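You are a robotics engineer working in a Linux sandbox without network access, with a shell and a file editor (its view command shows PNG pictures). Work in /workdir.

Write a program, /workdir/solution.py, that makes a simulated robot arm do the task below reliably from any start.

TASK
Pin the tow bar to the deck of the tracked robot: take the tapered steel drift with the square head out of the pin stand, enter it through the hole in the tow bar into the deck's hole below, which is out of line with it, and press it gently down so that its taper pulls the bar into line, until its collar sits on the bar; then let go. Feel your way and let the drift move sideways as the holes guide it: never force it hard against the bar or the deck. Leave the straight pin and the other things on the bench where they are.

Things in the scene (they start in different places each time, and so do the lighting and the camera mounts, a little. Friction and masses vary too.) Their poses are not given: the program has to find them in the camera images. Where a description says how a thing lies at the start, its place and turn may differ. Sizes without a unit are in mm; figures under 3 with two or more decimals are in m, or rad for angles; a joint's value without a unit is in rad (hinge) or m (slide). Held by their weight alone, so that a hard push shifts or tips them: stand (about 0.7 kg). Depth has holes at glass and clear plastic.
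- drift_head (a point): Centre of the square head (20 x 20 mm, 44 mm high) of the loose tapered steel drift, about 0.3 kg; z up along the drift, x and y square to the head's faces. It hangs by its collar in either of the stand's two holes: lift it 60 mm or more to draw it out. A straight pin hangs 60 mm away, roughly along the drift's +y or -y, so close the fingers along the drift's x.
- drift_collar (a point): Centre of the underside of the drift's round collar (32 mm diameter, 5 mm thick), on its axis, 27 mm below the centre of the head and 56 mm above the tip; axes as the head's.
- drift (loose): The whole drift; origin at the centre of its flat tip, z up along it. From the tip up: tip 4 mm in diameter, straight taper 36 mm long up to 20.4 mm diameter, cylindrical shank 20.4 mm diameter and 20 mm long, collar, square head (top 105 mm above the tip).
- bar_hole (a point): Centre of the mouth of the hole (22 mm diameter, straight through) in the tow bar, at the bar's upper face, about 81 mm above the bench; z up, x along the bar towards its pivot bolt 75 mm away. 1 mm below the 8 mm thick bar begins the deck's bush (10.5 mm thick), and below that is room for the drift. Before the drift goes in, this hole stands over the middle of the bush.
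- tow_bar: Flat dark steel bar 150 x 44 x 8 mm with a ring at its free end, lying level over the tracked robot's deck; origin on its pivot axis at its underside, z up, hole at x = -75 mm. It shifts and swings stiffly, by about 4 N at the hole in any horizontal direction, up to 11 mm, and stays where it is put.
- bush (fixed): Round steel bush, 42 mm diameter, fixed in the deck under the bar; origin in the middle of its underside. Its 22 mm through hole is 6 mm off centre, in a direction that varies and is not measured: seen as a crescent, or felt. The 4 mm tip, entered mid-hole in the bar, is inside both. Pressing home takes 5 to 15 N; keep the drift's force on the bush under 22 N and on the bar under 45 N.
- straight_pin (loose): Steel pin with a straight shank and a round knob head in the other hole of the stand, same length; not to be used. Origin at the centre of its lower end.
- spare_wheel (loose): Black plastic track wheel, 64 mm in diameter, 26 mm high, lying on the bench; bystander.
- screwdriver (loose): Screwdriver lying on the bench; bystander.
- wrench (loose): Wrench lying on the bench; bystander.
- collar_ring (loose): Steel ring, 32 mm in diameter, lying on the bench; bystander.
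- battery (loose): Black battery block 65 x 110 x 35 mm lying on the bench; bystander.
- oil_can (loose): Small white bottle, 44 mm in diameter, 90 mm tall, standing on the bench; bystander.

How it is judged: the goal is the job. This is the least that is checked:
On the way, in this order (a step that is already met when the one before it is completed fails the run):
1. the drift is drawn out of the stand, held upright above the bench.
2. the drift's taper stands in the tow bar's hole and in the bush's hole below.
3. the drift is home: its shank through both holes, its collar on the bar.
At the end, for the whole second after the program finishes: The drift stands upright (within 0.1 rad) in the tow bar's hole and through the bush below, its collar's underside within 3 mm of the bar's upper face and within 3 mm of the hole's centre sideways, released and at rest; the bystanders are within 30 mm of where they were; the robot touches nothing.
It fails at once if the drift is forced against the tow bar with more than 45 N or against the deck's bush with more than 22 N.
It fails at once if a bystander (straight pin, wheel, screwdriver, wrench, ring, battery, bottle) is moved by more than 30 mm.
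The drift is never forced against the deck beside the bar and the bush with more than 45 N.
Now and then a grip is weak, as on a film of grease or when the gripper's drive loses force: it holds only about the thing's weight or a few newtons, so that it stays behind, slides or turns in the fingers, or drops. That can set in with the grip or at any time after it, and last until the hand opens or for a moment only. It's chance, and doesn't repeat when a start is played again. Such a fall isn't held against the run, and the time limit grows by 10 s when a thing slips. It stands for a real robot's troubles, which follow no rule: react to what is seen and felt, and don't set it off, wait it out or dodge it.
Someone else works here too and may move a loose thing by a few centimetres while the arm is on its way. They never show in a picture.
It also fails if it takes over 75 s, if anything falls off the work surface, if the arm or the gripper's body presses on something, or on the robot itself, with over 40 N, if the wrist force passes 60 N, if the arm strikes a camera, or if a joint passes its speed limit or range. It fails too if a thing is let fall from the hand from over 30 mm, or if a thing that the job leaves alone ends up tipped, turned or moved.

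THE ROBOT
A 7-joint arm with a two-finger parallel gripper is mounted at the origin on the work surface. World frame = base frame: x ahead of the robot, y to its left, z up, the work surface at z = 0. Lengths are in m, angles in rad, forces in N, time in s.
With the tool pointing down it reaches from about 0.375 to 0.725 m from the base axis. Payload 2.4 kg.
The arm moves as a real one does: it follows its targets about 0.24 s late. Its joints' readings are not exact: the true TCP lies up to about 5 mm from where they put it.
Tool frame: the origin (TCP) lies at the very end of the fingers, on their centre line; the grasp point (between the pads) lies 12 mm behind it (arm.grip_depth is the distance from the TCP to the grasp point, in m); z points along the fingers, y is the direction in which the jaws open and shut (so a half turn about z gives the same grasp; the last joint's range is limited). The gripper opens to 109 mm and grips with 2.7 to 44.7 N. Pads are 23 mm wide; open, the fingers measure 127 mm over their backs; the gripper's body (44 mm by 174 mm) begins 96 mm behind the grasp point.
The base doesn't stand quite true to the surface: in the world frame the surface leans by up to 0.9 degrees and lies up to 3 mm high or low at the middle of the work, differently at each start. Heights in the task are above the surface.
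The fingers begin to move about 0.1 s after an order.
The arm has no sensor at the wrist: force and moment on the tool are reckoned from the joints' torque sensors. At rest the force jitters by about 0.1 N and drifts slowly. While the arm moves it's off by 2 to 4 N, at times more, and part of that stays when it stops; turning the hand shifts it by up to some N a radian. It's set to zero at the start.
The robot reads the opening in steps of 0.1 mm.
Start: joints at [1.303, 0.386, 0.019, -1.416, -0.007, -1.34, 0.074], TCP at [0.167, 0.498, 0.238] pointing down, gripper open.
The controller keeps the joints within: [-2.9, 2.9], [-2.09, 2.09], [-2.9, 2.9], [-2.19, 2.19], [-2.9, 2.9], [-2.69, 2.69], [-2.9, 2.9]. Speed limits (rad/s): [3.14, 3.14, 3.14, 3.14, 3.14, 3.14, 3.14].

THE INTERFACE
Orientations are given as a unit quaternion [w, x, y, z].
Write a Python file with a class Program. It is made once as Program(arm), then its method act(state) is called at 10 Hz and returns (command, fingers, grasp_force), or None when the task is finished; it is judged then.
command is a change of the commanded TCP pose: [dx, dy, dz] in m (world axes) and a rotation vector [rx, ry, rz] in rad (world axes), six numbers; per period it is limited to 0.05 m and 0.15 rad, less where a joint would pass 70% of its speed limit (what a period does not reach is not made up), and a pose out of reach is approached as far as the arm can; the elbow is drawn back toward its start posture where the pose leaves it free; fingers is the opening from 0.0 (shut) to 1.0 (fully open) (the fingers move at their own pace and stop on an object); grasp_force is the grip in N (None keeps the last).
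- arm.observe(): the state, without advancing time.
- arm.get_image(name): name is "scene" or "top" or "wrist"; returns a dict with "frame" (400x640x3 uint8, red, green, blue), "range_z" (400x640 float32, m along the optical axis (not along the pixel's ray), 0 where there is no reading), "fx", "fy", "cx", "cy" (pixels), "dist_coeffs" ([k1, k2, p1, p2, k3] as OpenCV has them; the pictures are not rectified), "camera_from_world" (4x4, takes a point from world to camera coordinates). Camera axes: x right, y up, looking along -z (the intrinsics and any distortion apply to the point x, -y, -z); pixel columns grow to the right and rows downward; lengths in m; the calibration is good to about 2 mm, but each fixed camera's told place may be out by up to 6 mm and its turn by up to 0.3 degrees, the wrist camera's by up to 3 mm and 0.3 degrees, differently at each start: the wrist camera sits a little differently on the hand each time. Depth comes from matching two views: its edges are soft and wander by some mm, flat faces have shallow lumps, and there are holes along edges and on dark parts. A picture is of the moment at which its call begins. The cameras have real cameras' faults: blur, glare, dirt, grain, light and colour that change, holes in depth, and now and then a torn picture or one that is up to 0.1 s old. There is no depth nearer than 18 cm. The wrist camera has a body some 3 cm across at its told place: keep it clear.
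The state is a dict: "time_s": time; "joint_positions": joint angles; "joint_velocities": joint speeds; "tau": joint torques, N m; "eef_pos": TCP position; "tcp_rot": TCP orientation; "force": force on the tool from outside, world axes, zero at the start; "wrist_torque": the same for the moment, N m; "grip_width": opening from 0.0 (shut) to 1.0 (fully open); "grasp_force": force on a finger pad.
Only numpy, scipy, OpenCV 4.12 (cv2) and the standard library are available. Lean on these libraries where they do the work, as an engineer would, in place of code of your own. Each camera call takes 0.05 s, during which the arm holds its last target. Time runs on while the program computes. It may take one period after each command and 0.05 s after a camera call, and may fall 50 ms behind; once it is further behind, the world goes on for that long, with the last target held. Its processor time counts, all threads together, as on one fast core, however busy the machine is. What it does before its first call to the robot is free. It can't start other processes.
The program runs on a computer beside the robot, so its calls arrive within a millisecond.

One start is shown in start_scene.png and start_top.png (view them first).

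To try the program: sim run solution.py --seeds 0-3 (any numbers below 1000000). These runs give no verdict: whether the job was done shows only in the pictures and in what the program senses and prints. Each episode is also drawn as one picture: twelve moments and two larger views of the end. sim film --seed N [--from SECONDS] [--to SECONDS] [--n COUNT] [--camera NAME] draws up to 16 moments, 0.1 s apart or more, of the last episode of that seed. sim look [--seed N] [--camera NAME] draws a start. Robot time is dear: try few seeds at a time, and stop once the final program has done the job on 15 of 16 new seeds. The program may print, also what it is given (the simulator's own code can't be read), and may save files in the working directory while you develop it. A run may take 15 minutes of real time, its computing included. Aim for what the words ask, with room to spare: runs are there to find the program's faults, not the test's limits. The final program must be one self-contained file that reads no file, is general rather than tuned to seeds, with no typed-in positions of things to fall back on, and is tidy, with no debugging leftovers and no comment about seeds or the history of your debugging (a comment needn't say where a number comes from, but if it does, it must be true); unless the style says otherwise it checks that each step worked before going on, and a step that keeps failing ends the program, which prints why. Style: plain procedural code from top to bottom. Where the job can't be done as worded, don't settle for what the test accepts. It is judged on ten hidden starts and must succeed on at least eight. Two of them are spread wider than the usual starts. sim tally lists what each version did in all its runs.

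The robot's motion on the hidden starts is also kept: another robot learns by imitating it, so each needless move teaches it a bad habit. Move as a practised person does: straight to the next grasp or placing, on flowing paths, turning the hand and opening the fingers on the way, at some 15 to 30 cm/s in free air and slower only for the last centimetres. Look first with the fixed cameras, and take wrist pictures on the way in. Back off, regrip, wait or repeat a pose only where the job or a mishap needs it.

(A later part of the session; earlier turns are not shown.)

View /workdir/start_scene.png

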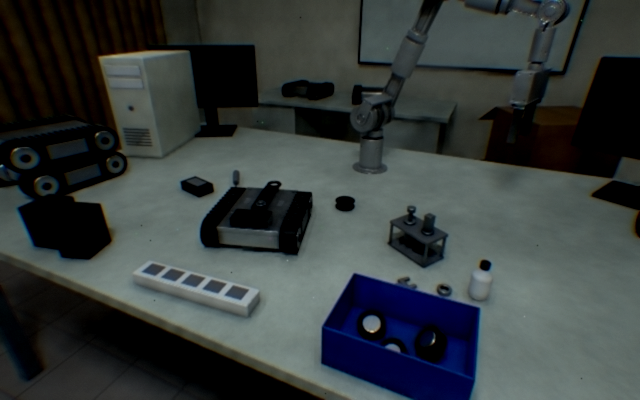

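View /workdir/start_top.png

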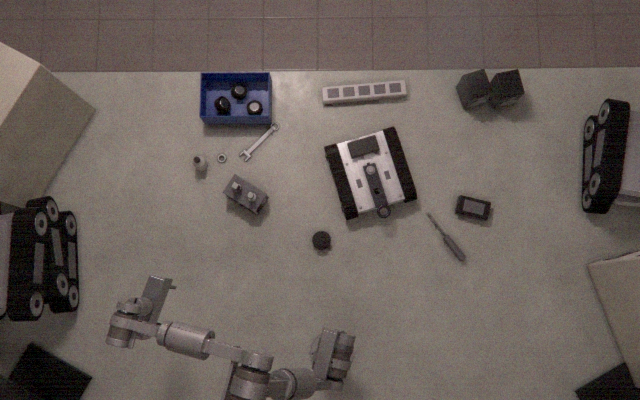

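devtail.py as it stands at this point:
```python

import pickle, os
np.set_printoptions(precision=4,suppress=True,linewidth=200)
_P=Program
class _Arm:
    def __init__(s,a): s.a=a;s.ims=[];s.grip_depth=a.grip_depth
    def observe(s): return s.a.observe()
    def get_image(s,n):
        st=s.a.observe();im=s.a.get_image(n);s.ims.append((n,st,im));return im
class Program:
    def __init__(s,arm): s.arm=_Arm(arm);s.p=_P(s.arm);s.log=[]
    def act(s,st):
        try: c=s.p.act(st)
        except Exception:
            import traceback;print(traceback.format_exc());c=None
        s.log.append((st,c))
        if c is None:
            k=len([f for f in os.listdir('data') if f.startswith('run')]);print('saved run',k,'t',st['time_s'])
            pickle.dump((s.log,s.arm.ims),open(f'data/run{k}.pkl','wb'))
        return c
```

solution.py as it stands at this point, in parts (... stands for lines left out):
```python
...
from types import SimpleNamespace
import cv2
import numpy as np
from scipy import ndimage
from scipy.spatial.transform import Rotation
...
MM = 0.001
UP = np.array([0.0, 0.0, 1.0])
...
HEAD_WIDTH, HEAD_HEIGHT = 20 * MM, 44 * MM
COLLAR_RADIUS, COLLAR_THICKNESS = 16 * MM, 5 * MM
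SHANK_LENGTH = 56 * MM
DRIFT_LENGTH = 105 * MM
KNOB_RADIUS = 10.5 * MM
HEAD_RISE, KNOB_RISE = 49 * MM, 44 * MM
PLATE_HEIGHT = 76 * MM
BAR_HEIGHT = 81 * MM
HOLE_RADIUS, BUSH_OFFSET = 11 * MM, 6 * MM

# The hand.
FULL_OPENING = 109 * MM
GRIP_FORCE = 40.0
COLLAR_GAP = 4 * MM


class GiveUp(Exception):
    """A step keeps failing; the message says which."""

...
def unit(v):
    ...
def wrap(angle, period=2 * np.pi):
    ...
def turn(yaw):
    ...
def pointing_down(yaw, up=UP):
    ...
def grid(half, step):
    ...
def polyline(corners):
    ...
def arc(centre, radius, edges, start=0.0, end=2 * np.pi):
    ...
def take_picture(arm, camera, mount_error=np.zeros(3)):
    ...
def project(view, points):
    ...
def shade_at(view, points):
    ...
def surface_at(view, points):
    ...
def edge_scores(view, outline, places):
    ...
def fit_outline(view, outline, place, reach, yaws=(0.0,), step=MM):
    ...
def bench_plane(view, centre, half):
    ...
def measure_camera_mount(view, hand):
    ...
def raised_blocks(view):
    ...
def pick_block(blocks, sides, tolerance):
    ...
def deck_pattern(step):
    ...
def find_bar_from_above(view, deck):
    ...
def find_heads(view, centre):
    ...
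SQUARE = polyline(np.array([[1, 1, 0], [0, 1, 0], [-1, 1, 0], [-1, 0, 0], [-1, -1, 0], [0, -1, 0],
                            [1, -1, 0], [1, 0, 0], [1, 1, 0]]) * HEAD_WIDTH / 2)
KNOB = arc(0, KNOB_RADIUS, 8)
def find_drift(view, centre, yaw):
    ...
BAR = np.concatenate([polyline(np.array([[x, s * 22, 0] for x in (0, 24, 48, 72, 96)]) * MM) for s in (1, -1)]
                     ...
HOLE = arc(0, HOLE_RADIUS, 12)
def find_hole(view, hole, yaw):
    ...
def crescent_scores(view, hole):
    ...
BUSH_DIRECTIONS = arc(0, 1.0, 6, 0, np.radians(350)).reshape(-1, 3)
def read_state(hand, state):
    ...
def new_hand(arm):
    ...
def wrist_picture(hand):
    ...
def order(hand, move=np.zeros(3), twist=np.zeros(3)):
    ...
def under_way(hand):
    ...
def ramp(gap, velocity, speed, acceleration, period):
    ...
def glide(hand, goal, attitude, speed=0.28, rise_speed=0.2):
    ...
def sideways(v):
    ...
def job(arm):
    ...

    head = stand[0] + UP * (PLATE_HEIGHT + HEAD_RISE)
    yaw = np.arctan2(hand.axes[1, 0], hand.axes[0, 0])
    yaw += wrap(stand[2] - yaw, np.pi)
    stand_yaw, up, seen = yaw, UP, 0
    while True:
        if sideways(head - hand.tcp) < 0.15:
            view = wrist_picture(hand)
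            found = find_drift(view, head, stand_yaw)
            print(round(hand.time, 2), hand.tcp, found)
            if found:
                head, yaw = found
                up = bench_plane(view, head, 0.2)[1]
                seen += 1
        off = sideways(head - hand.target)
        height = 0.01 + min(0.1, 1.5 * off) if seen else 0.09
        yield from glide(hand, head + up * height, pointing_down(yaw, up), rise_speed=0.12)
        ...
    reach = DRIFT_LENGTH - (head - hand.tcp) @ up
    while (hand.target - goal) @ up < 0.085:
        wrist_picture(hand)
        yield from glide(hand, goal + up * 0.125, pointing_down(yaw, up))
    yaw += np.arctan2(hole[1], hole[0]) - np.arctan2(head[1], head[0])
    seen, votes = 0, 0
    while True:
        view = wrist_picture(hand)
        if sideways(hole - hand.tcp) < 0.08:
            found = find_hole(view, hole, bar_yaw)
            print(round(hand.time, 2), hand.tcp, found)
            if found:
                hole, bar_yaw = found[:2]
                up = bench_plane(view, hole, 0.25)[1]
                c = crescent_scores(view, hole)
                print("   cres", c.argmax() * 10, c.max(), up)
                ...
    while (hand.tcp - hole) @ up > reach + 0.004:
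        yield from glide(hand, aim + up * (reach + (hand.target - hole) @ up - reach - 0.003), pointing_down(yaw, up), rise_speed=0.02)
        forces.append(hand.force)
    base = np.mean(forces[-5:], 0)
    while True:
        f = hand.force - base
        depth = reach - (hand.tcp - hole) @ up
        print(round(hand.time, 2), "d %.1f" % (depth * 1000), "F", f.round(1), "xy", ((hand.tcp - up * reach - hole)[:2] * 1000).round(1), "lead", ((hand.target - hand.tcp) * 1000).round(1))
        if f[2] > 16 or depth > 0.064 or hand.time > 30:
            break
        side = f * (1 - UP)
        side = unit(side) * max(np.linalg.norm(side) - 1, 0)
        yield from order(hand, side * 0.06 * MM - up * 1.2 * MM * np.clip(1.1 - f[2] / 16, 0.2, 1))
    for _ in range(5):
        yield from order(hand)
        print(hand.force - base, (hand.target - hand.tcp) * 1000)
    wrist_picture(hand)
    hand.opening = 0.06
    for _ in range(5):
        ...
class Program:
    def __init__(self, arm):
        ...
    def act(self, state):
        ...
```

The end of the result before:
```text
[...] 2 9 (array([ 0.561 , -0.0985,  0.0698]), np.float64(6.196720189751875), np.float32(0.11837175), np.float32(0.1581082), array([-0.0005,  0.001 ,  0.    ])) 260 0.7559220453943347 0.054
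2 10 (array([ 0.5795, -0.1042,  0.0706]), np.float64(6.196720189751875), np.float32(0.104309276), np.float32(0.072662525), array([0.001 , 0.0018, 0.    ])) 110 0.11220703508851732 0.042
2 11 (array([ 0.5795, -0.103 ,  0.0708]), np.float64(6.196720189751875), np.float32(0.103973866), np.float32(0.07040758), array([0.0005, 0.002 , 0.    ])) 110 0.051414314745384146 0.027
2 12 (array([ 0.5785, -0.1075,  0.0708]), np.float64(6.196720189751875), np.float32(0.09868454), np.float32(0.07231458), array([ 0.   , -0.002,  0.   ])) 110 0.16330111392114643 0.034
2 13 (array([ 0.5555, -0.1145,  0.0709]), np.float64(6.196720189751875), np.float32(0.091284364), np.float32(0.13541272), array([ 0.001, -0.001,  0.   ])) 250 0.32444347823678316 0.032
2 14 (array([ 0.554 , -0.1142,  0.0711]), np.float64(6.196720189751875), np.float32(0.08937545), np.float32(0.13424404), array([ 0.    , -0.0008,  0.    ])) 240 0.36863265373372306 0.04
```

```bash
cd /workdir; sed -i "s/k=len(\[f for f in os.listdir('data') if f.startswith('run')\])/k=os.urandom(2).hex()/" devtail.py
cat > go.sh <<'E'
cat solution.py $2 devtail.py > dev.py; sim run dev.py --seeds $1
E
bash go.sh 0-1
```

```text
seed 0: stopped at 16.16 s: the program stopped with an error, or used up its computing time (16.16 s, 0.11 s of it while the program computed)
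  peaks (forces smoothed over 0.04 s; joint_speed as a share of its limit): {'wrist_N': 17.91, 'joint_speed': 0.2}
  printed:
    Traceback (most recent call last):
      File "/workdir/dev.py", line 478, in act
        pickle.dump((s.log,s.arm.ims),open(f'data/run{k}.pkl','wb'))
        ~~~~~~~~~~~^^^^^^^^^^^^^^^^^^^^^^^^^^^^^^^^^^^^^^^^^^^^^^^^^
    OSError: [Errno 27] File too large
    mount [-0.8664  1.9974 -0.5676] (array([ 0.4369,  0.3368, -0.0011]), array([0.1288, 0.0749]), np.float64(0.950547174179878)) [ 0.5108 -0.1309  0.0756] 5.96143483429139
    1.11 [0.3094 0.4115 0.2128] (array([0.4068, 0.3083, 0.1246]), np.float64(0.8196474802803034))
    1.26 [0.3448 0.3906 0.213 ] None
    1.41 [0.3715 0.3648 0.2196] (array([0.4071, 0.3078, 0.1245]), np.float64(0.8632807115801616))
    1.56 [0.39   0.339  0.2245] (array([0.4068, 0.3079, 0.1251]), np.float64(0.8196474802803034))
    1.71 [0.4019 0.3217 0.2192] (array([0.4118, 0.3141, 0.1249]), np.float64(0.9069139428800199))
    1.86 [0.405  0.3127 0.2071] (array([0.4118, 0.3134, 0.1252]), np.float64(0.8196474802803034))
    2.01 [0.4089 0.3125 0.19  ] (array([0.4062, 0.3077, 0.1255]), np.float64(0.8196474802803034))
    2.16 [0.4112 0.3144 0.1717] (array([0.4073, 0.3089, 0.1255]), np.float64(0.7760142489804451))
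    2.31 [0.4081 0.3119 0.1569] (array([0.4064, 0.3079, 0.1256]), np.float64(0.7760142489804451))
    width 0.020104444444444442 [-0.0001  0.0005  0.0005]
    6.46 [ 0.498  -0.0798  0.2033] (array([ 0.4993, -0.1254,  0.0794]), np.float64(5.90907495673156), np.float32(0.20538925), np.float32(0.1815989), array([-0.002,  0.   ,  0.   ]))
       cres 80 0.8601614255470724 [ 0.0109 -0.0159  0.9998]
    6.61 [ 0.5039 -0.1077  0.2031] (array([ 0.4985, -0.1262,  0.0797]), np.float64(5.96143483429139), np.float32(0.21620427), np.float32(0.19047922), array([-0.0008,  0.0018,  0.    ]))
       cres 80 0.8627680659703689 [ 0.0104 -0.0163  0.9998]
    6.76 [ 0.504  -0.1245  0.2046] (array([ 0.4993, -0.1259,  0.0799]), np.float64(5.96143483429139), np.float32(0.20823273), np.float32(0.15397453), array([0.0002, 0.0013, 0.    ]))
       cres 90 0.8254257777328855 [ 0.0103 -0.0163  0.9998]
    6.91 [ 0.5036 -0.126   0.2041] (array([ 0.4995, -0.1257,  0.0799]), np.float64(5.96143483429139), np.float32(0.20901126), np.float32(0.1626891), array([0.0002, 0.0013, 0.    ]))
       cres 90 0.8359025230412113 [ 0.01   -0.0164  0.9998]
    7.06 [ 0.5028 -0.1237  0.1972] (array([ 0.4993, -0.1259,  0.0799]), np.float64(5.96143483429139), np.float32(0.20695929), np.float32(0.15825066), array([0.0002, 0.0008, 0.    ]))
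       cres 90 0.8167775869579306 [ 0.01   -0.016   0.9998]
    7.21 [ 0.502  -0.1205  0.1858] (array([ 0.4995, -0.1259,  0.0799]), np.float64(5.96143483429139), np.float32(0.21145496), np.float32(0.15745454), array([0.0003, 0.001 , 0.    ]))
       cres 90 0.8214561711039122 [ 0.0096 -0.0163  0.9998]
    7.36 [ 0.5013 -0.1222  0.1731] (array([ 0.4998, -0.1287,  0.08  ]), np.float64(5.96143483429139), np.float32(0.19997402), np.float32(0.14494865), array([ 0.0002, -0.0018,  0.    ]))
       cres 100 0.6693097573956666 [ 0.0104 -0.0165  0.9998]
    7.51 [ 0.5008 -0.1237  0.1668] (array([ 0.5013, -0.1279,  0.08  ]), np.float64(5.96143483429139), np.float32(0.19859646), np.float32(0.13447909), array([ 0.0015, -0.0008,  0.    ]))
       cres 90 0.8047405714844627 [ 0.0099 -0.0161  0.9998]
    8.66 d -3.5 F [-0.5 -0.2 -0.4] xy [-0.1  2.9] lead [ 0.   0.1 -4.4]
    8.76 d -1.5 F [ 0.3  0.2 -0.9] xy [-0.1  3. ] lead [ 0.   0.1 -3.6]
    8.86 d 0.2 F [ 0.1  0.3 -0.3] xy [-0.1  3. ] lead [ 0.   0.1 -3.1]
    8.96 d 1.7 F [-0.5 -0.3 -0.4] xy [-0.1  3. ] lead [ 0.   0.1 -2.8]
    9.06 d 3.0 F [-1.3 -0.6 -0.7] xy [-0.1  3.1] lead [ 0.   0.1 -2.7]
    9.16 d 4.3 F [-0.8 -0.4 -0.6] xy [-0.1  3.1] lead [ 0.   0.  -2.7]
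    9.26 d 5.5 F [-1.1 -0.6  0.4] xy [-0.1  3.1] lead [ 0.   0.  -2.6]
    9.36 d 6.7 F [ 0.1  0.1 -0.1] xy [-0.2  3.1] lead [ 0.   0.  -2.6]
    9.46 d 7.9 F [-0.6 -0.5 -0.3] xy [-0.2  3.1] lead [ 0.   0.  -2.6]
    9.56 d 9.1 F [-0.2 -0.6 -0.8] xy [-0.2  3.1] lead [ 0.   0.  -2.6]
    9.66 d 10.3 F [-0.7 -1.4 -0.5] xy [-0.2  3.2] lead [ 0.   0.  -2.6]
    9.76 d 11.5 F [-0.3 -1.8 -0.7] xy [-0.2  3.2] lead [ 0.   0.  -2.6]
    9.86 d 12.7 F [-0.3 -1.3 -0.1] xy [-0.3  3.2] lead [ 0.  -0.  -2.6]
    9.96 d 13.9 F [-0.3 -2.3  0.7] xy [-0.3  3.2] lead [ 0.  -0.  -2.6]
    10.06 d 15.1 F [-0.5 -1.2  0.4] xy [-0.3  3.2] lead [ 0.  -0.1 -2.6]
    10.16 d 16.3 F [ 0.1 -0.6  0.7] xy [-0.3  3.1] lead [ 0.  -0.  -2.6]
    10.26 d 17.5 F [-0.1 -1.2  0.1] xy [-0.3  3.1] lead [ 0.  -0.  -2.6]
    10.36 d 18.7 F [ 0.1 -1.5  0.6] xy [-0.4  3.1] lead [ 0.   0.  -2.6]
    10.46 d 19.9 F [ 0.2 -0.3 -0.2] xy [-0.4  3.1] lead [ 0.  -0.  -2.6]
    10.56 d 21.1 F [-0.3  0.  -0. ] xy [-0.4  3.1] lead [ 0.   0.  -2.6]
    10.66 d 22.3 F [ 0.6 -0.7  0.1] xy [-0.4  3.1] lead [ 0.   0.  -2.6]
    10.76 d 23.5 F [-0.3 -0.2  0.5] xy [-0.4  3.1] lead [ 0.   0.  -2.6]
    10.86 d 24.7 F [-0.2  0.3  1. ] xy [-0.4  3.2] lead [ 0.   0.  -2.6]
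    10.96 d 25.9 F [-0.   0.4 -0.2] xy [-0.6  3.1] lead [ 0.2  0.1 -2.6]
    11.06 d 27.1 F [ 0.2 -0.1 -0.4] xy [-1.1  3.3] lead [ 0.7 -0.1 -2.6]
    11.16 d 28.3 F [-1.1 -0.3 -1.2] xy [-1.   3.1] lead [ 0.6  0.1 -2.6]
    11.26 d 29.5 F [-1.9 -0.9 -1.1] xy [-1.   2.9] lead [ 0.6  0.4 -2.6]
    11.36 d 30.7 F [-2.5 -0.3 -1.4] xy [-1.1  2.5] lead [ 0.6  0.8 -2.6]
    11.46 d 31.8 F [-2.  -0.  -0.3] xy [-1.2  2.5] lead [ 0.6  0.7 -2.7]
    11.56 d 32.9 F [-2.9  0.4  1.1] xy [-1.3  2.8] lead [ 0.6  0.5 -2.8]
    11.66 d 34.0 F [-3.4  0.6  2.7] xy [-1.4  3. ] lead [ 0.5  0.3 -2.9]
    11.76 d 35.3 F [-3.3  0.2  3. ] xy [-1.3  3.3] lead [ 0.4  0.1 -2.8]
    11.86 d 36.6 F [-2.7  0.6  2.4] xy [-1.3  3.6] lead [ 0.2 -0.2 -2.6]
    11.96 d 38.1 F [-1.3  0.6  0.6] xy [-1.3  4. ] lead [ 0.1 -0.6 -2.2]
    12.06 d 39.2 F [-1.9  0.3  0.4] xy [-1.3  4.3] lead [ 0.  -0.8 -2.3]
    12.16 d 40.2 F [-1.8  1.   1.3] xy [-1.2  4.4] lead [-0.2 -0.9 -2.5]
    12.26 d 41.3 F [-2.4  2.   1.5] xy [-1.1  4.6] lead [-0.3 -1.1 -2.6]
    12.36 d 42.5 F [-2.6  3.   2.6] xy [-1.   4.8] lead [-0.5 -1.2 -2.6]
    12.46 d 43.6 F [-2.5  3.5  2.4] xy [-0.9  5. ] lead [-0.8 -1.2 -2.6]
    12.56 d 44.8 F [-1.3  4.1  1.3] xy [-0.8  5.2] lead [-0.9 -1.2 -2.6]
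    12.66 d 46.2 F [-0.1  4.6  1.5] xy [-0.9  5.4] lead [-1.  -1.2 -2.4]
    12.76 d 47.3 F [0.1 5.5 1.9] xy [-0.9  5.4] lead [-1.  -1.  -2.5]
    12.86 d 48.3 F [0.9 5.4 1.9] xy [-0.9  5.5] lead [-1.  -0.8 -2.6]
    12.96 d 49.5 F [1.3 4.9 2.3] xy [-0.9  5.5] lead [-0.9 -0.5 -2.7]
    13.06 d 50.6 F [2.  5.  2.4] xy [-1.   5.6] lead [-0.8 -0.3 -2.7]
    13.16 d 51.8 F [1.7 5.1 2.4] xy [-1.   5.6] lead [-0.7 -0.1 -2.7]
    13.26 d 52.9 F [1.3 4.4 2. ] xy [-1.   5.7] lead [-0.6  0.1 -2.7]
    13.36 d 54.1 F [0.5 4.2 2.6] xy [-1.1  5.7] lead [-0.5  0.3 -2.7]
    13.46 d 55.3 F [-0.5  4.9  2.2] xy [-1.1  5.7] lead [-0.5  0.5 -2.6]
    13.56 d 56.4 F [-0.4  5.1  2.9] xy [-1.1  5.8] lead [-0.5  0.7 -2.6]
    13.66 d 57.1 F [-0.1  4.3  6.1] xy [-1.2  5.9] lead [-0.4  0.8 -3.1]
    13.76 d 57.7 F [-0.5  4.8  9.2] xy [-1.3  6. ] lead [-0.3  1.  -3.3]
    13.86 d 58.2 F [-1.4  5.  12.5] xy [-1.3  6. ] lead [-0.4  1.2 -3.4]
    13.96 d 58.6 F [-2.8  5.6 14.8] xy [-1.3  6. ] lead [-0.5  1.4 -3.4]
    14.06 d 58.9 F [-3.   5.9 16.1] xy [-1.3  6. ] lead [-0.6  1.7 -3.4]
    [-3.0514  5.6893 17.2608] [-0.6291  1.7025 -3.153 ]
    [-3.439   5.6577 18.1288] [-0.6311  1.6936 -3.0093]
    [-3.5089  5.6008 18.5856] [-0.6316  1.6884 -2.9193]
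    [-3.4286  5.3828 18.9575] [-0.6337  1.6902 -2.8672]
    [-3.5854  5.3121 19.3759] [-0.6352  1.6879 -2.8223]
    saved run dd80 t 16.1583
seed 1: stopped at 16.25 s: the program stopped with an error, or used up its computing time (16.25 s, 0.1 s of it while the program computed)
  peaks (forces smoothed over 0.04 s; joint_speed as a share of its limit): {'wrist_N': 42.74, 'joint_speed': 0.35}
  printed:
    Traceback (most recent call last):
      File "/workdir/dev.py", line 478, in act
        pickle.dump((s.log,s.arm.ims),open(f'data/run{k}.pkl','wb'))
        ~~~~~~~~~~~^^^^^^^^^^^^^^^^^^^^^^^^^^^^^^^^^^^^^^^^^^^^^^^^^
    OSError: [Errno 27] File too large
    mount [ 1.9851  1.3723 -0.6991] (array([0.546 , 0.326 , 0.0053]), array([0.132, 0.084]), np.float64(1.5707963267948966)) [ 0.6038 -0.0223  0.0843] 6.2083255799921675
    1.5 [0.4169 0.3859 0.2207] None
    1.65 [0.4545 0.368  0.2206] None
    1.8 [0.4885 0.3523 0.2206] None
    1.95 [0.5156 0.3384 0.2205] (array([0.5488, 0.2848, 0.1184]), np.float64(1.5707963267948966))
    2.1 [0.5352 0.3291 0.22  ] (array([0.5478, 0.287 , 0.1185]), np.float64(1.5271630954950384))
    2.25 [0.5455 0.3181 0.2111] (array([0.5477, 0.2867, 0.1186]), np.float64(1.4835298641951802))
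    2.4 [0.5516 0.3007 0.1962] (array([0.5487, 0.2859, 0.1188]), np.float64(1.5707963267948966))
    2.55 [0.5518 0.2888 0.1788] (array([0.5472, 0.2859, 0.1187]), np.float64(1.4398966328953218))
    2.7 [0.5517 0.2857 0.1609] (array([0.5475, 0.2861, 0.1188]), np.float64(1.4835298641951802))
    2.85 [0.5509 0.2846 0.1446] (array([0.5479, 0.2859, 0.1187]), np.float64(1.4835298641951802))
    width 0.019983333333333336 [-0.0004  0.0003  0.0007]
    6.55 [0.598  0.023  0.2135] (array([ 0.6068, -0.0323,  0.0759]), np.float64(6.2083255799921675), np.float32(0.27659822), np.float32(0.32971278), array([-0.0005, -0.0005,  0.    ]))
       cres 300 0.7987467703872081 [0.025  0.0012 0.9997]
    6.7 [ 0.6021 -0.0034  0.2129] (array([ 0.6066, -0.0321,  0.0759]), np.float64(6.2083255799921675), np.float32(0.268606), np.float32(0.3182852), array([-0.0002,  0.0003,  0.    ]))
       cres 300 0.8663205344466878 [0.0247 0.0004 0.9997]
    6.85 [ 0.6058 -0.0214  0.2072] (array([ 0.6066, -0.0321,  0.0761]), np.float64(6.2083255799921675), np.float32(0.26772255), np.float32(0.32040283), array([-0.0005,  0.    ,  0.    ]))
       cres 310 0.9114973178672042 [0.0248 0.     0.9997]
    7.0 [ 0.6099 -0.0306  0.2029] (array([ 0.6066, -0.0323,  0.0761]), np.float64(6.2083255799921675), np.float32(0.27138305), np.float32(0.32268456), array([-0.0005,  0.0003,  0.    ]))
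       cres 310 0.9537056772900309 [ 0.0243 -0.0005  0.9997]
    7.15 [ 0.6122 -0.0335  0.1948] (array([ 0.6066, -0.0321,  0.0761]), np.float64(6.2083255799921675), np.float32(0.26636007), np.float32(0.3212041), array([-0.0005,  0.0003,  0.    ]))
       cres 310 0.9488201903511598 [ 0.0247 -0.0001  0.9997]
    7.3 [ 0.6112 -0.0345  0.1811] (array([ 0.6071, -0.0318,  0.0761]), np.float64(6.2083255799921675), np.float32(0.26923865), np.float32(0.31915516), array([0.    , 0.0003, 0.    ]))
       cres 310 0.9554105581247234 [ 0.0242 -0.0005  0.9997]
    8.45 d -3.7 F [-0.5  0.2 -0.9] xy [ 1.9 -2.4] lead [ 0.   0.1 -4.3]
    8.55 d -1.8 F [-0.9  0.1  0.1] xy [ 1.8 -2.4] lead [ 0.   0.1 -3.6]
    8.65 d -0.0 F [-1.1  0.1 -0.3] xy [ 1.8 -2.4] lead [ 0.   0.1 -3. ]
    8.75 d 1.4 F [-0.9  0.4 -0.3] xy [ 1.8 -2.4] lead [ 0.   0.1 -2.8]
    8.85 d 2.8 F [-1.1  0.6  0.1] xy [ 1.8 -2.4] lead [-0.   0.1 -2.6]
    8.95 d 4.0 F [-1.4  0.5 -0.4] xy [ 1.7 -2.4] lead [-0.   0.1 -2.6]
    9.05 d 5.2 F [-0.8  0.4 -0.6] xy [ 1.7 -2.4] lead [-0.   0.1 -2.6]
    9.15 d 6.5 F [-0.5 -0.7 -0.1] xy [ 1.6 -2.3] lead [-0.   0.1 -2.6]
    9.25 d 7.7 F [-0.5  0.  -0.2] xy [ 1.6 -2.3] lead [-0.   0.  -2.5]
    9.35 d 8.9 F [-0.9  0.7 -0.2] xy [ 1.6 -2.3] lead [-0.   0.  -2.5]
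    9.45 d 10.1 F [-0.7 -0.1 -0.5] xy [ 1.5 -2.3] lead [-0.   0.  -2.5]
    9.55 d 11.3 F [-0.4  0.5 -0.4] xy [ 1.5 -2.3] lead [-0.   0.  -2.5]
    9.65 d 12.5 F [-0.2  0.4  0.2] xy [ 1.5 -2.3] lead [ 0.   0.  -2.5]
    9.75 d 13.7 F [-0.5  0.9  0.7] xy [ 1.4 -2.3] lead [ 0.   0.  -2.5]
    9.85 d 14.9 F [-1.4  0.3  0.1] xy [ 1.4 -2.3] lead [ 0.   0.  -2.5]
    9.95 d 16.1 F [-1.7  0.  -0.7] xy [ 1.4 -2.3] lead [-0.   0.  -2.5]
    10.05 d 17.3 F [-1.1  0.  -0.5] xy [ 1.3 -2.3] lead [-0.1  0.  -2.5]
    10.15 d 18.5 F [-0.5 -0.2 -0.2] xy [ 1.3 -2.3] lead [-0.   0.  -2.5]
    10.25 d 19.7 F [-0.3 -0.5 -1.1] xy [ 1.2 -2.3] lead [-0.   0.  -2.5]
    10.35 d 20.9 F [-0.4 -0.7 -0.6] xy [ 1.2 -2.3] lead [-0.   0.  -2.5]
    10.45 d 22.1 F [ 0.2 -0.1 -0.1] xy [ 1.2 -2.3] lead [-0.   0.  -2.5]
    10.55 d 23.3 F [ 0.2  0.5 -0.5] xy [ 1.1 -2.3] lead [ 0.   0.  -2.5]
    10.65 d 24.5 F [ 0.4  0.4 -0.7] xy [ 1.1 -2.3] lead [ 0.   0.  -2.5]
    10.75 d 25.7 F [ 0.7 -0.2 -0.9] xy [ 1.1 -2.3] lead [ 0.   0.  -2.5]
    10.85 d 26.9 F [ 1.   0.3 -0.7] xy [ 1.  -2.3] lead [ 0.   0.  -2.5]
    10.95 d 28.1 F [ 0.9  0.2 -1.2] xy [ 1.  -2.3] lead [ 0.   0.  -2.5]
    11.05 d 29.3 F [ 1.4  0.8 -1.2] xy [ 1.  -2.3] lead [ 0.   0.  -2.5]
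    11.15 d 30.5 F [ 1.2  0.2 -1.9] xy [ 1.  -2.3] lead [ 0.   0.1 -2.5]
    11.25 d 31.7 F [ 0.5 -0.4 -1.6] xy [ 0.9 -2.3] lead [ 0.   0.1 -2.5]
    11.35 d 32.9 F [ 0.9 -0.4 -1.7] xy [ 0.9 -2.3] lead [ 0.   0.  -2.5]
    11.45 d 34.1 F [ 1.  -0.6 -1.1] xy [ 0.9 -2.3] lead [ 0.   0.  -2.5]
    11.55 d 35.3 F [ 1.3 -0.4 -1. ] xy [ 0.9 -2.3] lead [ 0.   0.  -2.5]
    11.65 d 36.5 F [ 1.  -0.7 -1.5] xy [ 0.9 -2.3] lead [ 0.   0.  -2.5]
    11.75 d 37.7 F [ 0.7 -0.2 -2.1] xy [ 0.8 -2.3] lead [ 0.   0.  -2.5]
    11.85 d 38.9 F [ 0.1 -1.5 -1.5] xy [ 0.8 -2.3] lead [ 0.   0.  -2.5]
    11.95 d 40.1 F [ 0.4 -1.4 -1.8] xy [ 0.8 -2.3] lead [ 0.   0.  -2.5]
    12.05 d 41.3 F [ 0.3 -1.7 -1.4] xy [ 0.8 -2.3] lead [ 0.  -0.  -2.5]
    12.15 d 42.5 F [ 0.5 -1.5 -1.4] xy [ 0.8 -2.3] lead [ 0.  -0.  -2.5]
    12.25 d 43.7 F [ 0.3 -0.9 -1.2] xy [ 0.7 -2.4] lead [ 0.  -0.  -2.5]
    12.35 d 44.9 F [ 0.  -1.4 -0.7] xy [ 0.7 -2.4] lead [ 0.  -0.  -2.5]
    12.45 d 46.1 F [-0.5 -1.  -0.1] xy [ 0.7 -2.4] lead [ 0.  -0.  -2.5]
    12.55 d 47.3 F [-0.3 -0.6  0.4] xy [ 0.7 -2.4] lead [ 0.   0.  -2.5]
    12.65 d 48.5 F [-0.9  0.5  0.9] xy [ 0.6 -2.4] lead [-0.   0.  -2.5]
    12.75 d 49.7 F [-1.5  0.4  0.8] xy [ 0.6 -2.5] lead [ 0.   0.  -2.5]
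    12.85 d 50.9 F [-0.7  0.6  0.4] xy [ 0.6 -2.5] lead [-0.   0.  -2.5]
    12.95 d 52.1 F [-0.8  0.4  0.1] xy [ 0.5 -2.5] lead [-0.   0.  -2.5]
    13.05 d 53.3 F [-0.6 -0.1  0.3] xy [ 0.5 -2.5] lead [-0.   0.  -2.5]
    13.15 d 54.5 F [-0.7 -0.5  0.1] xy [ 0.5 -2.4] lead [-0.   0.  -2.5]
    13.25 d 55.7 F [-0.5  0.3  0.2] xy [ 0.4 -2.4] lead [-0.   0.  -2.5]
    13.35 d 56.9 F [-0.1  0.3  0.4] xy [ 0.4 -2.4] lead [ 0.   0.  -2.5]
    13.45 d 58.1 F [0.  0.3 0.7] xy [ 0.4 -2.4] lead [ 0.   0.  -2.5]
    13.55 d 59.3 F [0.5 0.8 0.2] xy [ 0.3 -2.4] lead [ 0.   0.  -2.5]
    13.65 d 60.5 F [ 0.3  0.3 -0.3] xy [ 0.3 -2.4] lead [ 0.   0.  -2.5]
    13.75 d 61.7 F [ 0.1  1.  -0.6] xy [ 0.3 -2.4] lead [ 0.   0.  -2.5]
    13.85 d 62.7 F [0.4 1.4 0.2] xy [ 0.2 -2.5] lead [ 0.   0.1 -2.7]
    13.95 d 63.2 F [-0.2  1.2  2.4] xy [ 0.2 -2.5] lead [ 0.1  0.1 -3.4]
    14.05 d 63.8 F [-0.6  1.2  5.9] xy [ 0.1 -2.5] lead [ 0.1  0.1 -3.9]
    14.15 d 64.3 F [-1.5  1.3  8.6] xy [ 0.1 -2.5] lead [ 0.1  0.1 -4.3]
    [-2.0556  1.4407 11.0807] [ 0.0848  0.097  -3.8548]
    [-2.8961  1.319  12.2165] [ 0.0956  0.1049 -3.6111]
    [-3.6025  1.3751 12.5545] [ 0.1011  0.1012 -3.5037]
    [-3.5301  1.4325 12.7066] [ 0.1017  0.0996 -3.4494]
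    [-3.5141  1.3895 13.0006] [ 0.1039  0.0989 -3.4159]
    saved run 944f t 16.25
seed 0 drawn, picture: /workdir/pics/film_13_0.png
seed 1 drawn, picture: /workdir/pics/film_13_1.png
2 run
```

View /workdir/pics/film_13_0.png

View /workdir/pics/film_13_1.png

```bash
cd /workdir; ls -la data/run*; df -h . | tail -1
```

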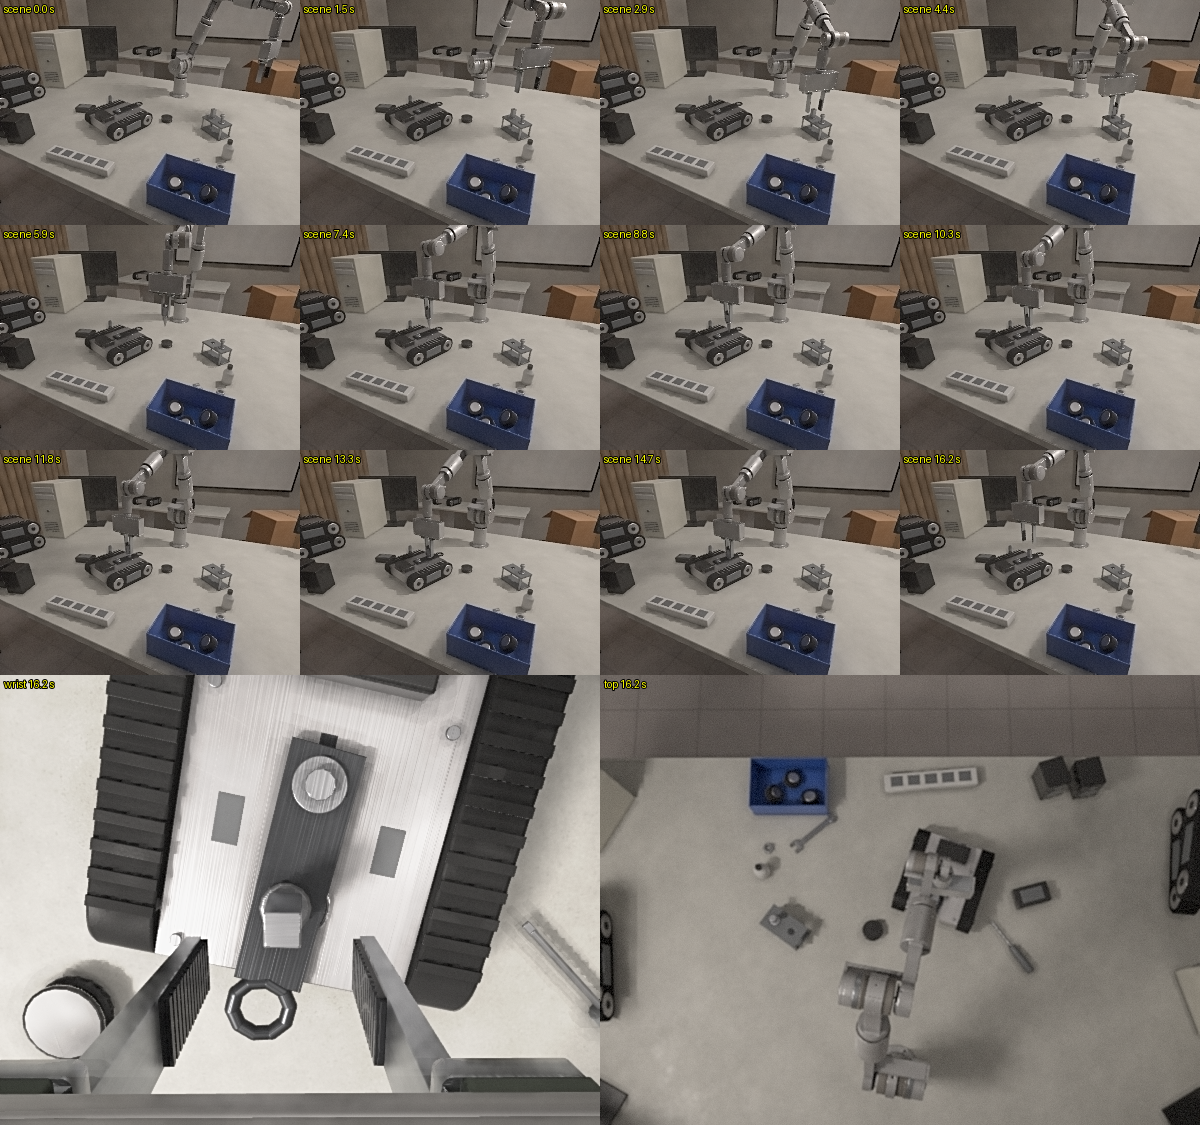

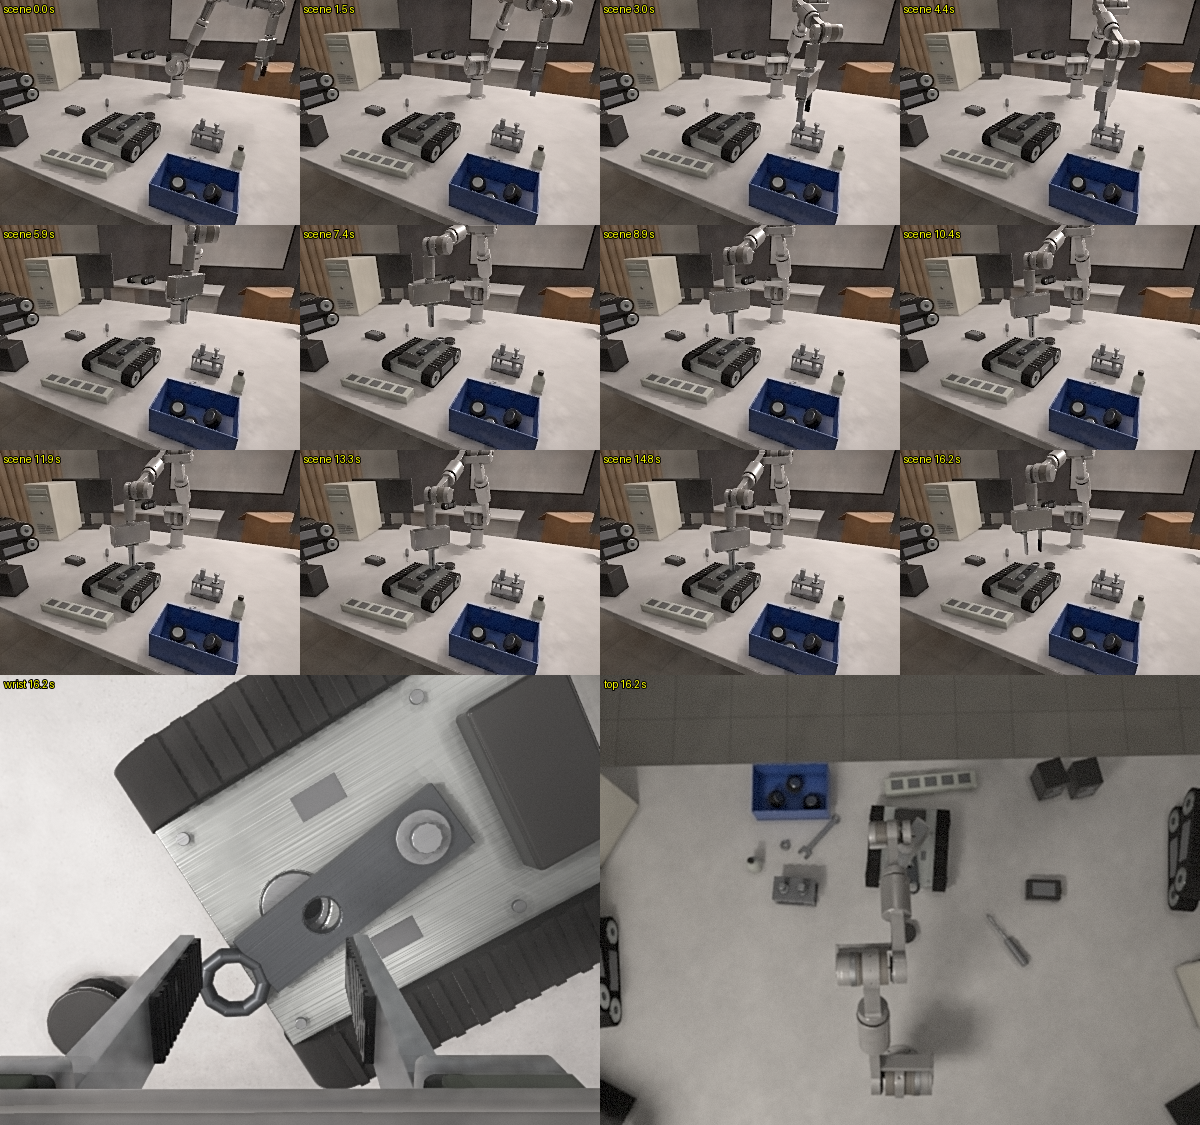

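```text
-rw-r--r-- 1 agent agent 67108864 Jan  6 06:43 data/run944f.pkl
-rw-r--r-- 1 agent agent 67108864 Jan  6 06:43 data/rundd80.pkl
/dev/vda        252G  2.0G   80G   3% /
```

```bash
cd /workdir; rm data/run*; python3 - <<'E'
s=open('devtail.py').read()
s=s.replace("pickle.dump((s.log,s.arm.ims),open(f'data/run{k}.pkl','wb'))","""os.mkdir(f'data/run{k}');pickle.dump(s.log,open(f'data/run{k}/log.pkl','wb'))
            for i,x in enumerate(s.arm.ims): pickle.dump(x,open(f'data/run{k}/{i:03d}.pkl','wb'))""")
open('devtail.py','w').write(s)
s=open('solution.py').read()
s=s.replace("""        view = wrist_picture(hand)
        if sideways(hole""","""        view = wrist_picture(hand)
        if hand.width < 0.012:
            raise GiveUp("lost")
        if sideways(hole""")
s=s.replace("""        print(round(hand.time, 2), "d %.1f" %""","""        if depth > 0.025: print(round(hand.time, 2), "d %.1f" %""").replace("side * 0.06 * MM - up * 1.2 * MM","side * 0.08 * MM - up * (2 if depth > 0.012 else 1.2) * MM").replace("f[2] > 16","f[2] > 12").replace("GRIP_FORCE = 40","GRIP_FORCE = 30")
open('solution.py','w').write(s)
E
cat >> off.py <<'E'
import glob
def load(k):
    return pickle.load(open(f'data/run{k}/log.pkl','rb')),[pickle.load(open(f,'rb')) for f in sorted(glob.glob(f'data/run{k}/[0-9]*.pkl'))]
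E
bash go.sh 0,2,3,4 | grep -v "np.float"
```

```text
seed 0: ran (15.87 s, 0.28 s of it while the program computed)
  peaks (forces smoothed over 0.04 s; joint_speed as a share of its limit): {'wrist_N': 22.09, 'joint_speed': 0.2}
  printed:
    1.52 [0.3687 0.3771 0.2146] None
    width 0.020467777777777776 [-0.      0.0005  0.0005]
       cres 80 0.8910544402723509 [ 0.0103 -0.0162  0.9998]
       cres 80 0.8513242487481545 [ 0.0096 -0.016   0.9998]
       cres 90 0.8273585332595994 [ 0.0099 -0.0164  0.9998]
       cres 90 0.8286362697415006 [ 0.0096 -0.0163  0.9998]
       cres 90 0.7680691576237885 [ 0.01   -0.0163  0.9998]
       cres 90 0.7690951548285245 [ 0.01   -0.0159  0.9998]
       cres 100 0.82896835628071 [ 0.0096 -0.0161  0.9998]
    10.78 d 26.9 F [-0.8  0.2  0.9] xy [-0.9  2. ] lead [ 0.5  1.2 -4.4]
    10.88 d 28.9 F [-1.   0.6  1.1] xy [-1.   1.3] lead [ 0.6  1.9 -4.4]
    10.97 d 30.8 F [-0.7 -0.2  0.2] xy [-1.2  1.2] lead [ 0.7  2.  -4.4]
    11.07 d 32.8 F [-1.9 -0.6  0.4] xy [-1.4  1.3] lead [ 0.9  2.  -4.5]
    11.18 d 34.4 F [-3.  -1.1  2. ] xy [-1.3  1.4] lead [ 0.7  1.9 -4.8]
    11.28 d 36.5 F [-4.5 -1.4  1.4] xy [-1.2  1.9] lead [ 0.5  1.3 -4.7]
    11.38 d 38.9 F [-3.9 -1.2  0.4] xy [-1.2  2.5] lead [ 0.1  0.7 -4.3]
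    11.47 d 40.9 F [-3.1 -0.7 -0.2] xy [-1.1  3. ] lead [-0.2  0.2 -4.3]
    11.57 d 42.9 F [-2.3 -0.4  0.7] xy [-1.   3.4] lead [-0.5 -0.3 -4.3]
    11.68 d 44.9 F [-2.2 -1.   0.4] xy [-0.9  3.9] lead [-0.7 -0.7 -4.3]
    11.78 d 46.9 F [-0.8 -0.4  0.7] xy [-0.9  4. ] lead [-0.8 -0.9 -4.3]
    11.88 d 48.9 F [ 0.  -0.2  0.2] xy [-0.9  4.1] lead [-0.8 -0.9 -4.4]
    11.97 d 50.8 F [0.8 0.  0.3] xy [-0.9  4.1] lead [-0.8 -0.9 -4.4]
    12.07 d 52.8 F [ 0.7 -0.2  0.2] xy [-1.   4.2] lead [-0.8 -0.9 -4.5]
    12.18 d 54.7 F [ 0.5 -0.3 -0.1] xy [-1.   4.2] lead [-0.8 -1.  -4.5]
    12.28 d 56.7 F [-0.8  1.1  2.1] xy [-1.1  4.3] lead [-0.7 -1.  -4.5]
    12.38 d 57.8 F [-2.8  1.3  9.6] xy [-1.2  4.4] lead [-0.7 -1.1 -5.3]
    12.47 d 58.8 F [-3.5  2.  14.7] xy [-1.1  4.4] lead [-0.9 -0.9 -5.3]
    [-3.6696  2.7429 18.5178] [-1.1846 -0.7758 -4.599 ]
    [-4.316   3.008  20.3984] [-1.2806 -0.7646 -4.2114]
    [-4.4952  3.4865 21.6761] [-1.3168 -0.7647 -4.0046]
    [-4.5567  3.4553 22.6111] [-1.3294 -0.7694 -3.8689]
    [-4.4949  3.2654 23.1469] [-1.3398 -0.7692 -3.7724]
    saved run 35ae t 14.575
seed 2: ran (15.72 s, 0.12 s of it while the program computed)
  peaks (forces smoothed over 0.04 s; joint_speed as a share of its limit): {'wrist_N': 19.72, 'joint_speed': 0.44}
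  printed:
    1.42 [0.3522 0.3354 0.2263] None
    1.57 [0.3834 0.3088 0.2263] None
    width 0.019983333333333336 [-0.0003  0.0004  0.0003]
       cres 300 0.5356557138030206 [ 0.0047 -0.0146  0.9999]
       cres 260 0.4363768219228859 [ 0.0051 -0.0143  0.9999]
       cres 350 0.8661077965607518 [ 0.0044 -0.0147  0.9999]
       cres 350 0.8526587048854896 [ 0.0043 -0.0149  0.9999]
       cres 340 0.9002194879073119 [ 0.0043 -0.0149  0.9999]
       cres 340 0.8831134697444615 [ 0.0046 -0.0146  0.9999]
       cres 0 0.7783055443175813 [ 0.0052 -0.0139  0.9999]
    10.42 d 26.6 F [ 0.  -0.4 -0.4] xy [ 2.7 -0.7] lead [-0.1  0.1 -4. ]
    10.52 d 28.6 F [-0.6 -0.3 -0.6] xy [ 2.7 -0.7] lead [-0.1  0.1 -4. ]
    10.62 d 30.6 F [-0.4 -0.5 -0.6] xy [ 2.7 -0.7] lead [-0.   0.1 -4. ]
    10.72 d 32.5 F [0.8 0.6 0.8] xy [ 2.5 -0.9] lead [ 0.1  0.4 -4.1]
    10.82 d 34.0 F [-0.3 -0.6  3.2] xy [ 2.6 -1.3] lead [ 0.   0.8 -4.6]
    10.92 d 35.9 F [ 0.1 -1.1  3.2] xy [ 3.  -1.2] lead [-0.3  0.7 -4.5]
    11.02 d 38.0 F [ 0.2 -2.   2.8] xy [ 3.5 -1. ] lead [-0.8  0.5 -4.3]
    11.12 d 40.2 F [ 0.5 -0.7  3.4] xy [ 4.  -0.9] lead [-1.4  0.4 -3.9]
    11.22 d 41.8 F [ 1.3 -0.4  4.5] xy [ 4.3 -0.9] lead [-1.7  0.4 -4. ]
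    11.32 d 43.4 F [ 1.9 -1.3  5.8] xy [ 4.6 -0.9] lead [-2.   0.4 -4.1]
    11.42 d 45.0 F [ 2.9 -1.4  6.4] xy [ 4.8 -1.1] lead [-2.1  0.5 -4. ]
    11.52 d 46.9 F [ 4.8 -2.5  3.3] xy [ 5.  -1.1] lead [-2.1  0.5 -3.4]
    11.62 d 48.4 F [ 4.6 -1.6  3.1] xy [ 5.1 -1.1] lead [-1.9  0.4 -3.7]
    11.72 d 50.1 F [ 5.2 -2.5  3.4] xy [ 5.1 -1.1] lead [-1.7  0.3 -3.9]
    11.82 d 51.8 F [ 5.7 -2.1  4.2] xy [ 5.2 -1.2] lead [-1.4  0.2 -3.9]
    11.92 d 53.6 F [ 5.5 -2.1  4.3] xy [ 5.2 -1.2] lead [-1.1  0.1 -3.8]
    12.02 d 55.4 F [ 5.8 -1.9  4.1] xy [ 5.2 -1.2] lead [-0.7  0.  -3.6]
    12.12 d 57.2 F [ 5.4 -1.8  3.7] xy [ 5.3 -1.2] lead [-0.4 -0.1 -3.6]
    12.22 d 58.2 F [ 4.2 -0.8  9.6] xy [ 5.3 -1.3] lead [-0.  -0.  -4.3]
    12.32 d 59.0 F [ 2.5 -0.  14.1] xy [ 5.3 -1.4] lead [ 0.2  0.  -4.4]
    [ 1.2969  0.5418 17.9256] [ 0.2011  0.0698 -3.7637]
    [ 0.8268  0.9045 19.7588] [ 0.2013  0.0981 -3.4071]
    [ 0.6295  0.9646 20.4943] [ 0.1998  0.1006 -3.2984]
    [ 0.4854  0.7817 20.9751] [ 0.2029  0.1026 -3.2379]
    [ 0.3243  0.7091 21.2727] [ 0.2034  0.1043 -3.1845]
    saved run 50c4 t 14.4167
seed 3: ran (15.61 s, 0.11 s of it while the program computed)
  peaks (forces smoothed over 0.04 s; joint_speed as a share of its limit): {'wrist_N': 25.21, 'joint_speed': 0.27}
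  printed:
    width 0.019862222222222222 [-0.0003 -0.      0.0003]
       cres 90 0.961319061523635 [-0.0026 -0.0085  1.    ]
       cres 100 0.963476375850135 [-0.0018 -0.0092  1.    ]
       cres 80 0.9561978882910674 [-0.0021 -0.0095  1.    ]
       cres 80 0.9587214969725806 [-0.0022 -0.0093  1.    ]
       cres 80 0.9503254921062556 [-0.0027 -0.009   1.    ]
       cres 90 0.9349076371796664 [-0.0028 -0.0091  1.    ]
    10.41 d 27.0 F [-0.7  1.  -0.8] xy [-0.8  1.5] lead [ 0.7  2.3 -4.3]
    10.51 d 28.9 F [-1.3 -0.3  1.1] xy [-0.5  1.5] lead [ 0.4  2.4 -4.5]
    10.61 d 30.6 F [-0.4  0.   0.8] xy [-0.2  1.3] lead [ 0.1  2.5 -4.7]
    10.71 d 32.5 F [ 0.2 -1.9  0.6] xy [-0.2  1.2] lead [ 0.   2.7 -4.8]
    10.81 d 34.3 F [ 0.5 -2.9  2.2] xy [0.  1.1] lead [-0.1  2.7 -5.1]
    10.91 d 36.1 F [ 0.7 -2.4  3.7] xy [0.2 1.5] lead [-0.3  2.2 -5.2]
    11.01 d 38.2 F [ 2.1 -2.8  1.9] xy [0.4 1.9] lead [-0.5  1.7 -4.8]
    11.11 d 40.5 F [ 2.8 -3.5  1.7] xy [0.6 2.4] lead [-0.5  1.  -4.4]
    11.21 d 42.5 F [ 3.3 -3.6  2.1] xy [0.7 2.8] lead [-0.5  0.4 -4.5]
    11.31 d 44.5 F [ 2.7 -3.8  0.9] xy [0.9 3.3] lead [-0.4 -0.2 -4.5]
    11.41 d 46.5 F [ 2.6 -3.   1.1] xy [1.  3.5] lead [-0.3 -0.7 -4.4]
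    11.51 d 48.5 F [ 2.6 -2.4  0.4] xy [1.  3.6] lead [-0.2 -0.9 -4.4]
    11.61 d 50.6 F [ 2.6 -1.7  1. ] xy [1.1 3.6] lead [-0.1 -1.  -4.4]
    11.71 d 52.6 F [ 2.2 -1.6  1.3] xy [1.1 3.5] lead [ 0.  -1.1 -4.3]
    11.81 d 54.6 F [ 2.2 -1.7  0.9] xy [1.1 3.5] lead [ 0.1 -1.2 -4.3]
    11.91 d 56.6 F [ 3.  -0.8  0.4] xy [1.2 3.5] lead [ 0.2 -1.2 -4.3]
    12.01 d 58.1 F [1.4 0.2 6.4] xy [1.1 3.5] lead [ 0.4 -1.3 -4.9]
    12.11 d 59.0 F [-0.3  0.9 11.9] xy [1.2 3.5] lead [ 0.4 -1.2 -5.3]
    12.21 d 59.6 F [-1.2  1.6 15.6] xy [1.1 3.5] lead [ 0.4 -1.2 -5.4]
    [-1.044   1.2965 17.6278] [ 0.4225 -1.2431 -5.0293]
    [-2.0771  0.4047 19.5682] [ 0.4003 -1.2817 -4.7429]
    [-2.8738  1.3735 20.2181] [ 0.4087 -1.2675 -4.5998]
    [-2.7068  1.6108 20.6292] [ 0.4118 -1.2686 -4.5104]
    [-2.9924  1.3105 21.0251] [ 0.4141 -1.2697 -4.4434]
    saved run d818 t 14.3083
seed 4: ran (15.35 s, 0.05 s of it while the program computed)
  peaks (forces smoothed over 0.04 s; joint_speed as a share of its limit): {'wrist_N': 25.87, 'joint_speed': 0.42}
  printed:
    1.35 [0.3354 0.3167 0.2178] None
    1.5 [0.3618 0.2849 0.218 ] None
    1.65 [0.386  0.2575 0.2181] None
    width 0.019862222222222222 [-0.0003  0.0006  0.0005]
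       cres 20 0.6362354935452593 [0.0203 0.0021 0.9998]
       cres 110 0.9320865303655405 [0.0205 0.0015 0.9998]
       cres 70 0.9145779143592705 [0.0196 0.0014 0.9998]
       cres 70 0.9335201869574032 [0.02   0.001  0.9998]
       cres 60 0.9131030463211355 [0.0198 0.0008 0.9998]
       cres 60 0.926594095842081 [0.02   0.0009 0.9998]
    10.05 d 26.0 F [-1.2 -0.9  1.1] xy [0.9 1.8] lead [-0.2 -0.  -4.3]
    10.15 d 27.9 F [-1.3 -1.7  2.1] xy [1.4 1.5] lead [-0.8  0.3 -4.4]
    10.25 d 29.9 F [-1.2 -1.5  1.9] xy [1.1 1.2] lead [-0.6  0.5 -4.4]
    10.35 d 31.7 F [-1.4 -2.   2.8] xy [1.  0.9] lead [-0.6  0.7 -4.5]
    10.45 d 33.3 F [-1.9 -2.4  4.8] xy [1.3 0.9] lead [-1.   0.6 -4.7]
    10.55 d 35.0 F [-0.9 -1.9  5.9] xy [1.5 1.1] lead [-1.3  0.3 -4.7]
    10.65 d 36.9 F [ 0.1 -1.7  5.4] xy [1.6 1.5] lead [-1.4 -0.2 -4.2]
    10.75 d 38.8 F [ 0.2 -1.   3.9] xy [1.6 2. ] lead [-1.5 -0.7 -3.8]
    10.85 d 40.4 F [ 1.  -1.2  4.6] xy [1.6 2.3] lead [-1.6 -1.1 -3.9]
    10.95 d 42.0 F [ 2.2 -0.5  4.6] xy [1.7 2.8] lead [-1.6 -1.6 -3.9]
    11.05 d 43.6 F [ 3.3 -1.1  5.2] xy [1.7 3.2] lead [-1.6 -2.  -3.9]
    11.15 d 45.5 F [ 4.  -0.5  3.8] xy [1.8 3.4] lead [-1.6 -2.3 -3.7]
    11.25 d 47.2 F [3.7 0.3 4.1] xy [1.9 3.4] lead [-1.4 -2.3 -3.7]
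    11.35 d 48.9 F [3.5 0.  4.4] xy [1.9 3.4] lead [-1.3 -2.3 -3.7]
    11.45 d 50.6 F [3.5 0.8 4.5] xy [1.9 3.4] lead [-1.1 -2.3 -3.6]
    11.55 d 52.3 F [3.6 0.2 3.8] xy [2.  3.4] lead [-0.9 -2.3 -3.5]
    11.65 d 54.0 F [4.4 0.6 3.2] xy [2.  3.4] lead [-0.8 -2.3 -3.6]
    11.75 d 55.7 F [5.  0.4 3.6] xy [2.  3.4] lead [-0.5 -2.2 -3.7]
    11.85 d 56.9 F [3.9 1.5 8.2] xy [1.9 3.4] lead [-0.2 -2.2 -4.2]
    11.95 d 57.8 F [ 2.1  2.7 12.9] xy [2.  3.3] lead [-0.  -2.  -4.5]
    [ 0.9417  3.0708 16.7357] [-0.0689 -2.008  -3.8345]
    [ 0.1682  3.5324 18.5384] [-0.0829 -1.9938 -3.4747]
    [ 0.237   4.0375 19.1526] [-0.0797 -1.9929 -3.3446]
    [ 0.1613  3.9895 19.8735] [-0.0775 -1.9958 -3.2868]
    [ 0.0998  4.0059 20.0085] [-0.0739 -1.9951 -3.2409]
    saved run 3d49 t 14.05
seed 0 drawn, picture: /workdir/pics/film_17_0.png
seed 2 drawn, picture: /workdir/pics/film_17_2.png
seed 3 drawn, picture: /workdir/pics/film_17_3.png
seed 4 drawn, picture: /workdir/pics/film_17_4.png
4 run
```

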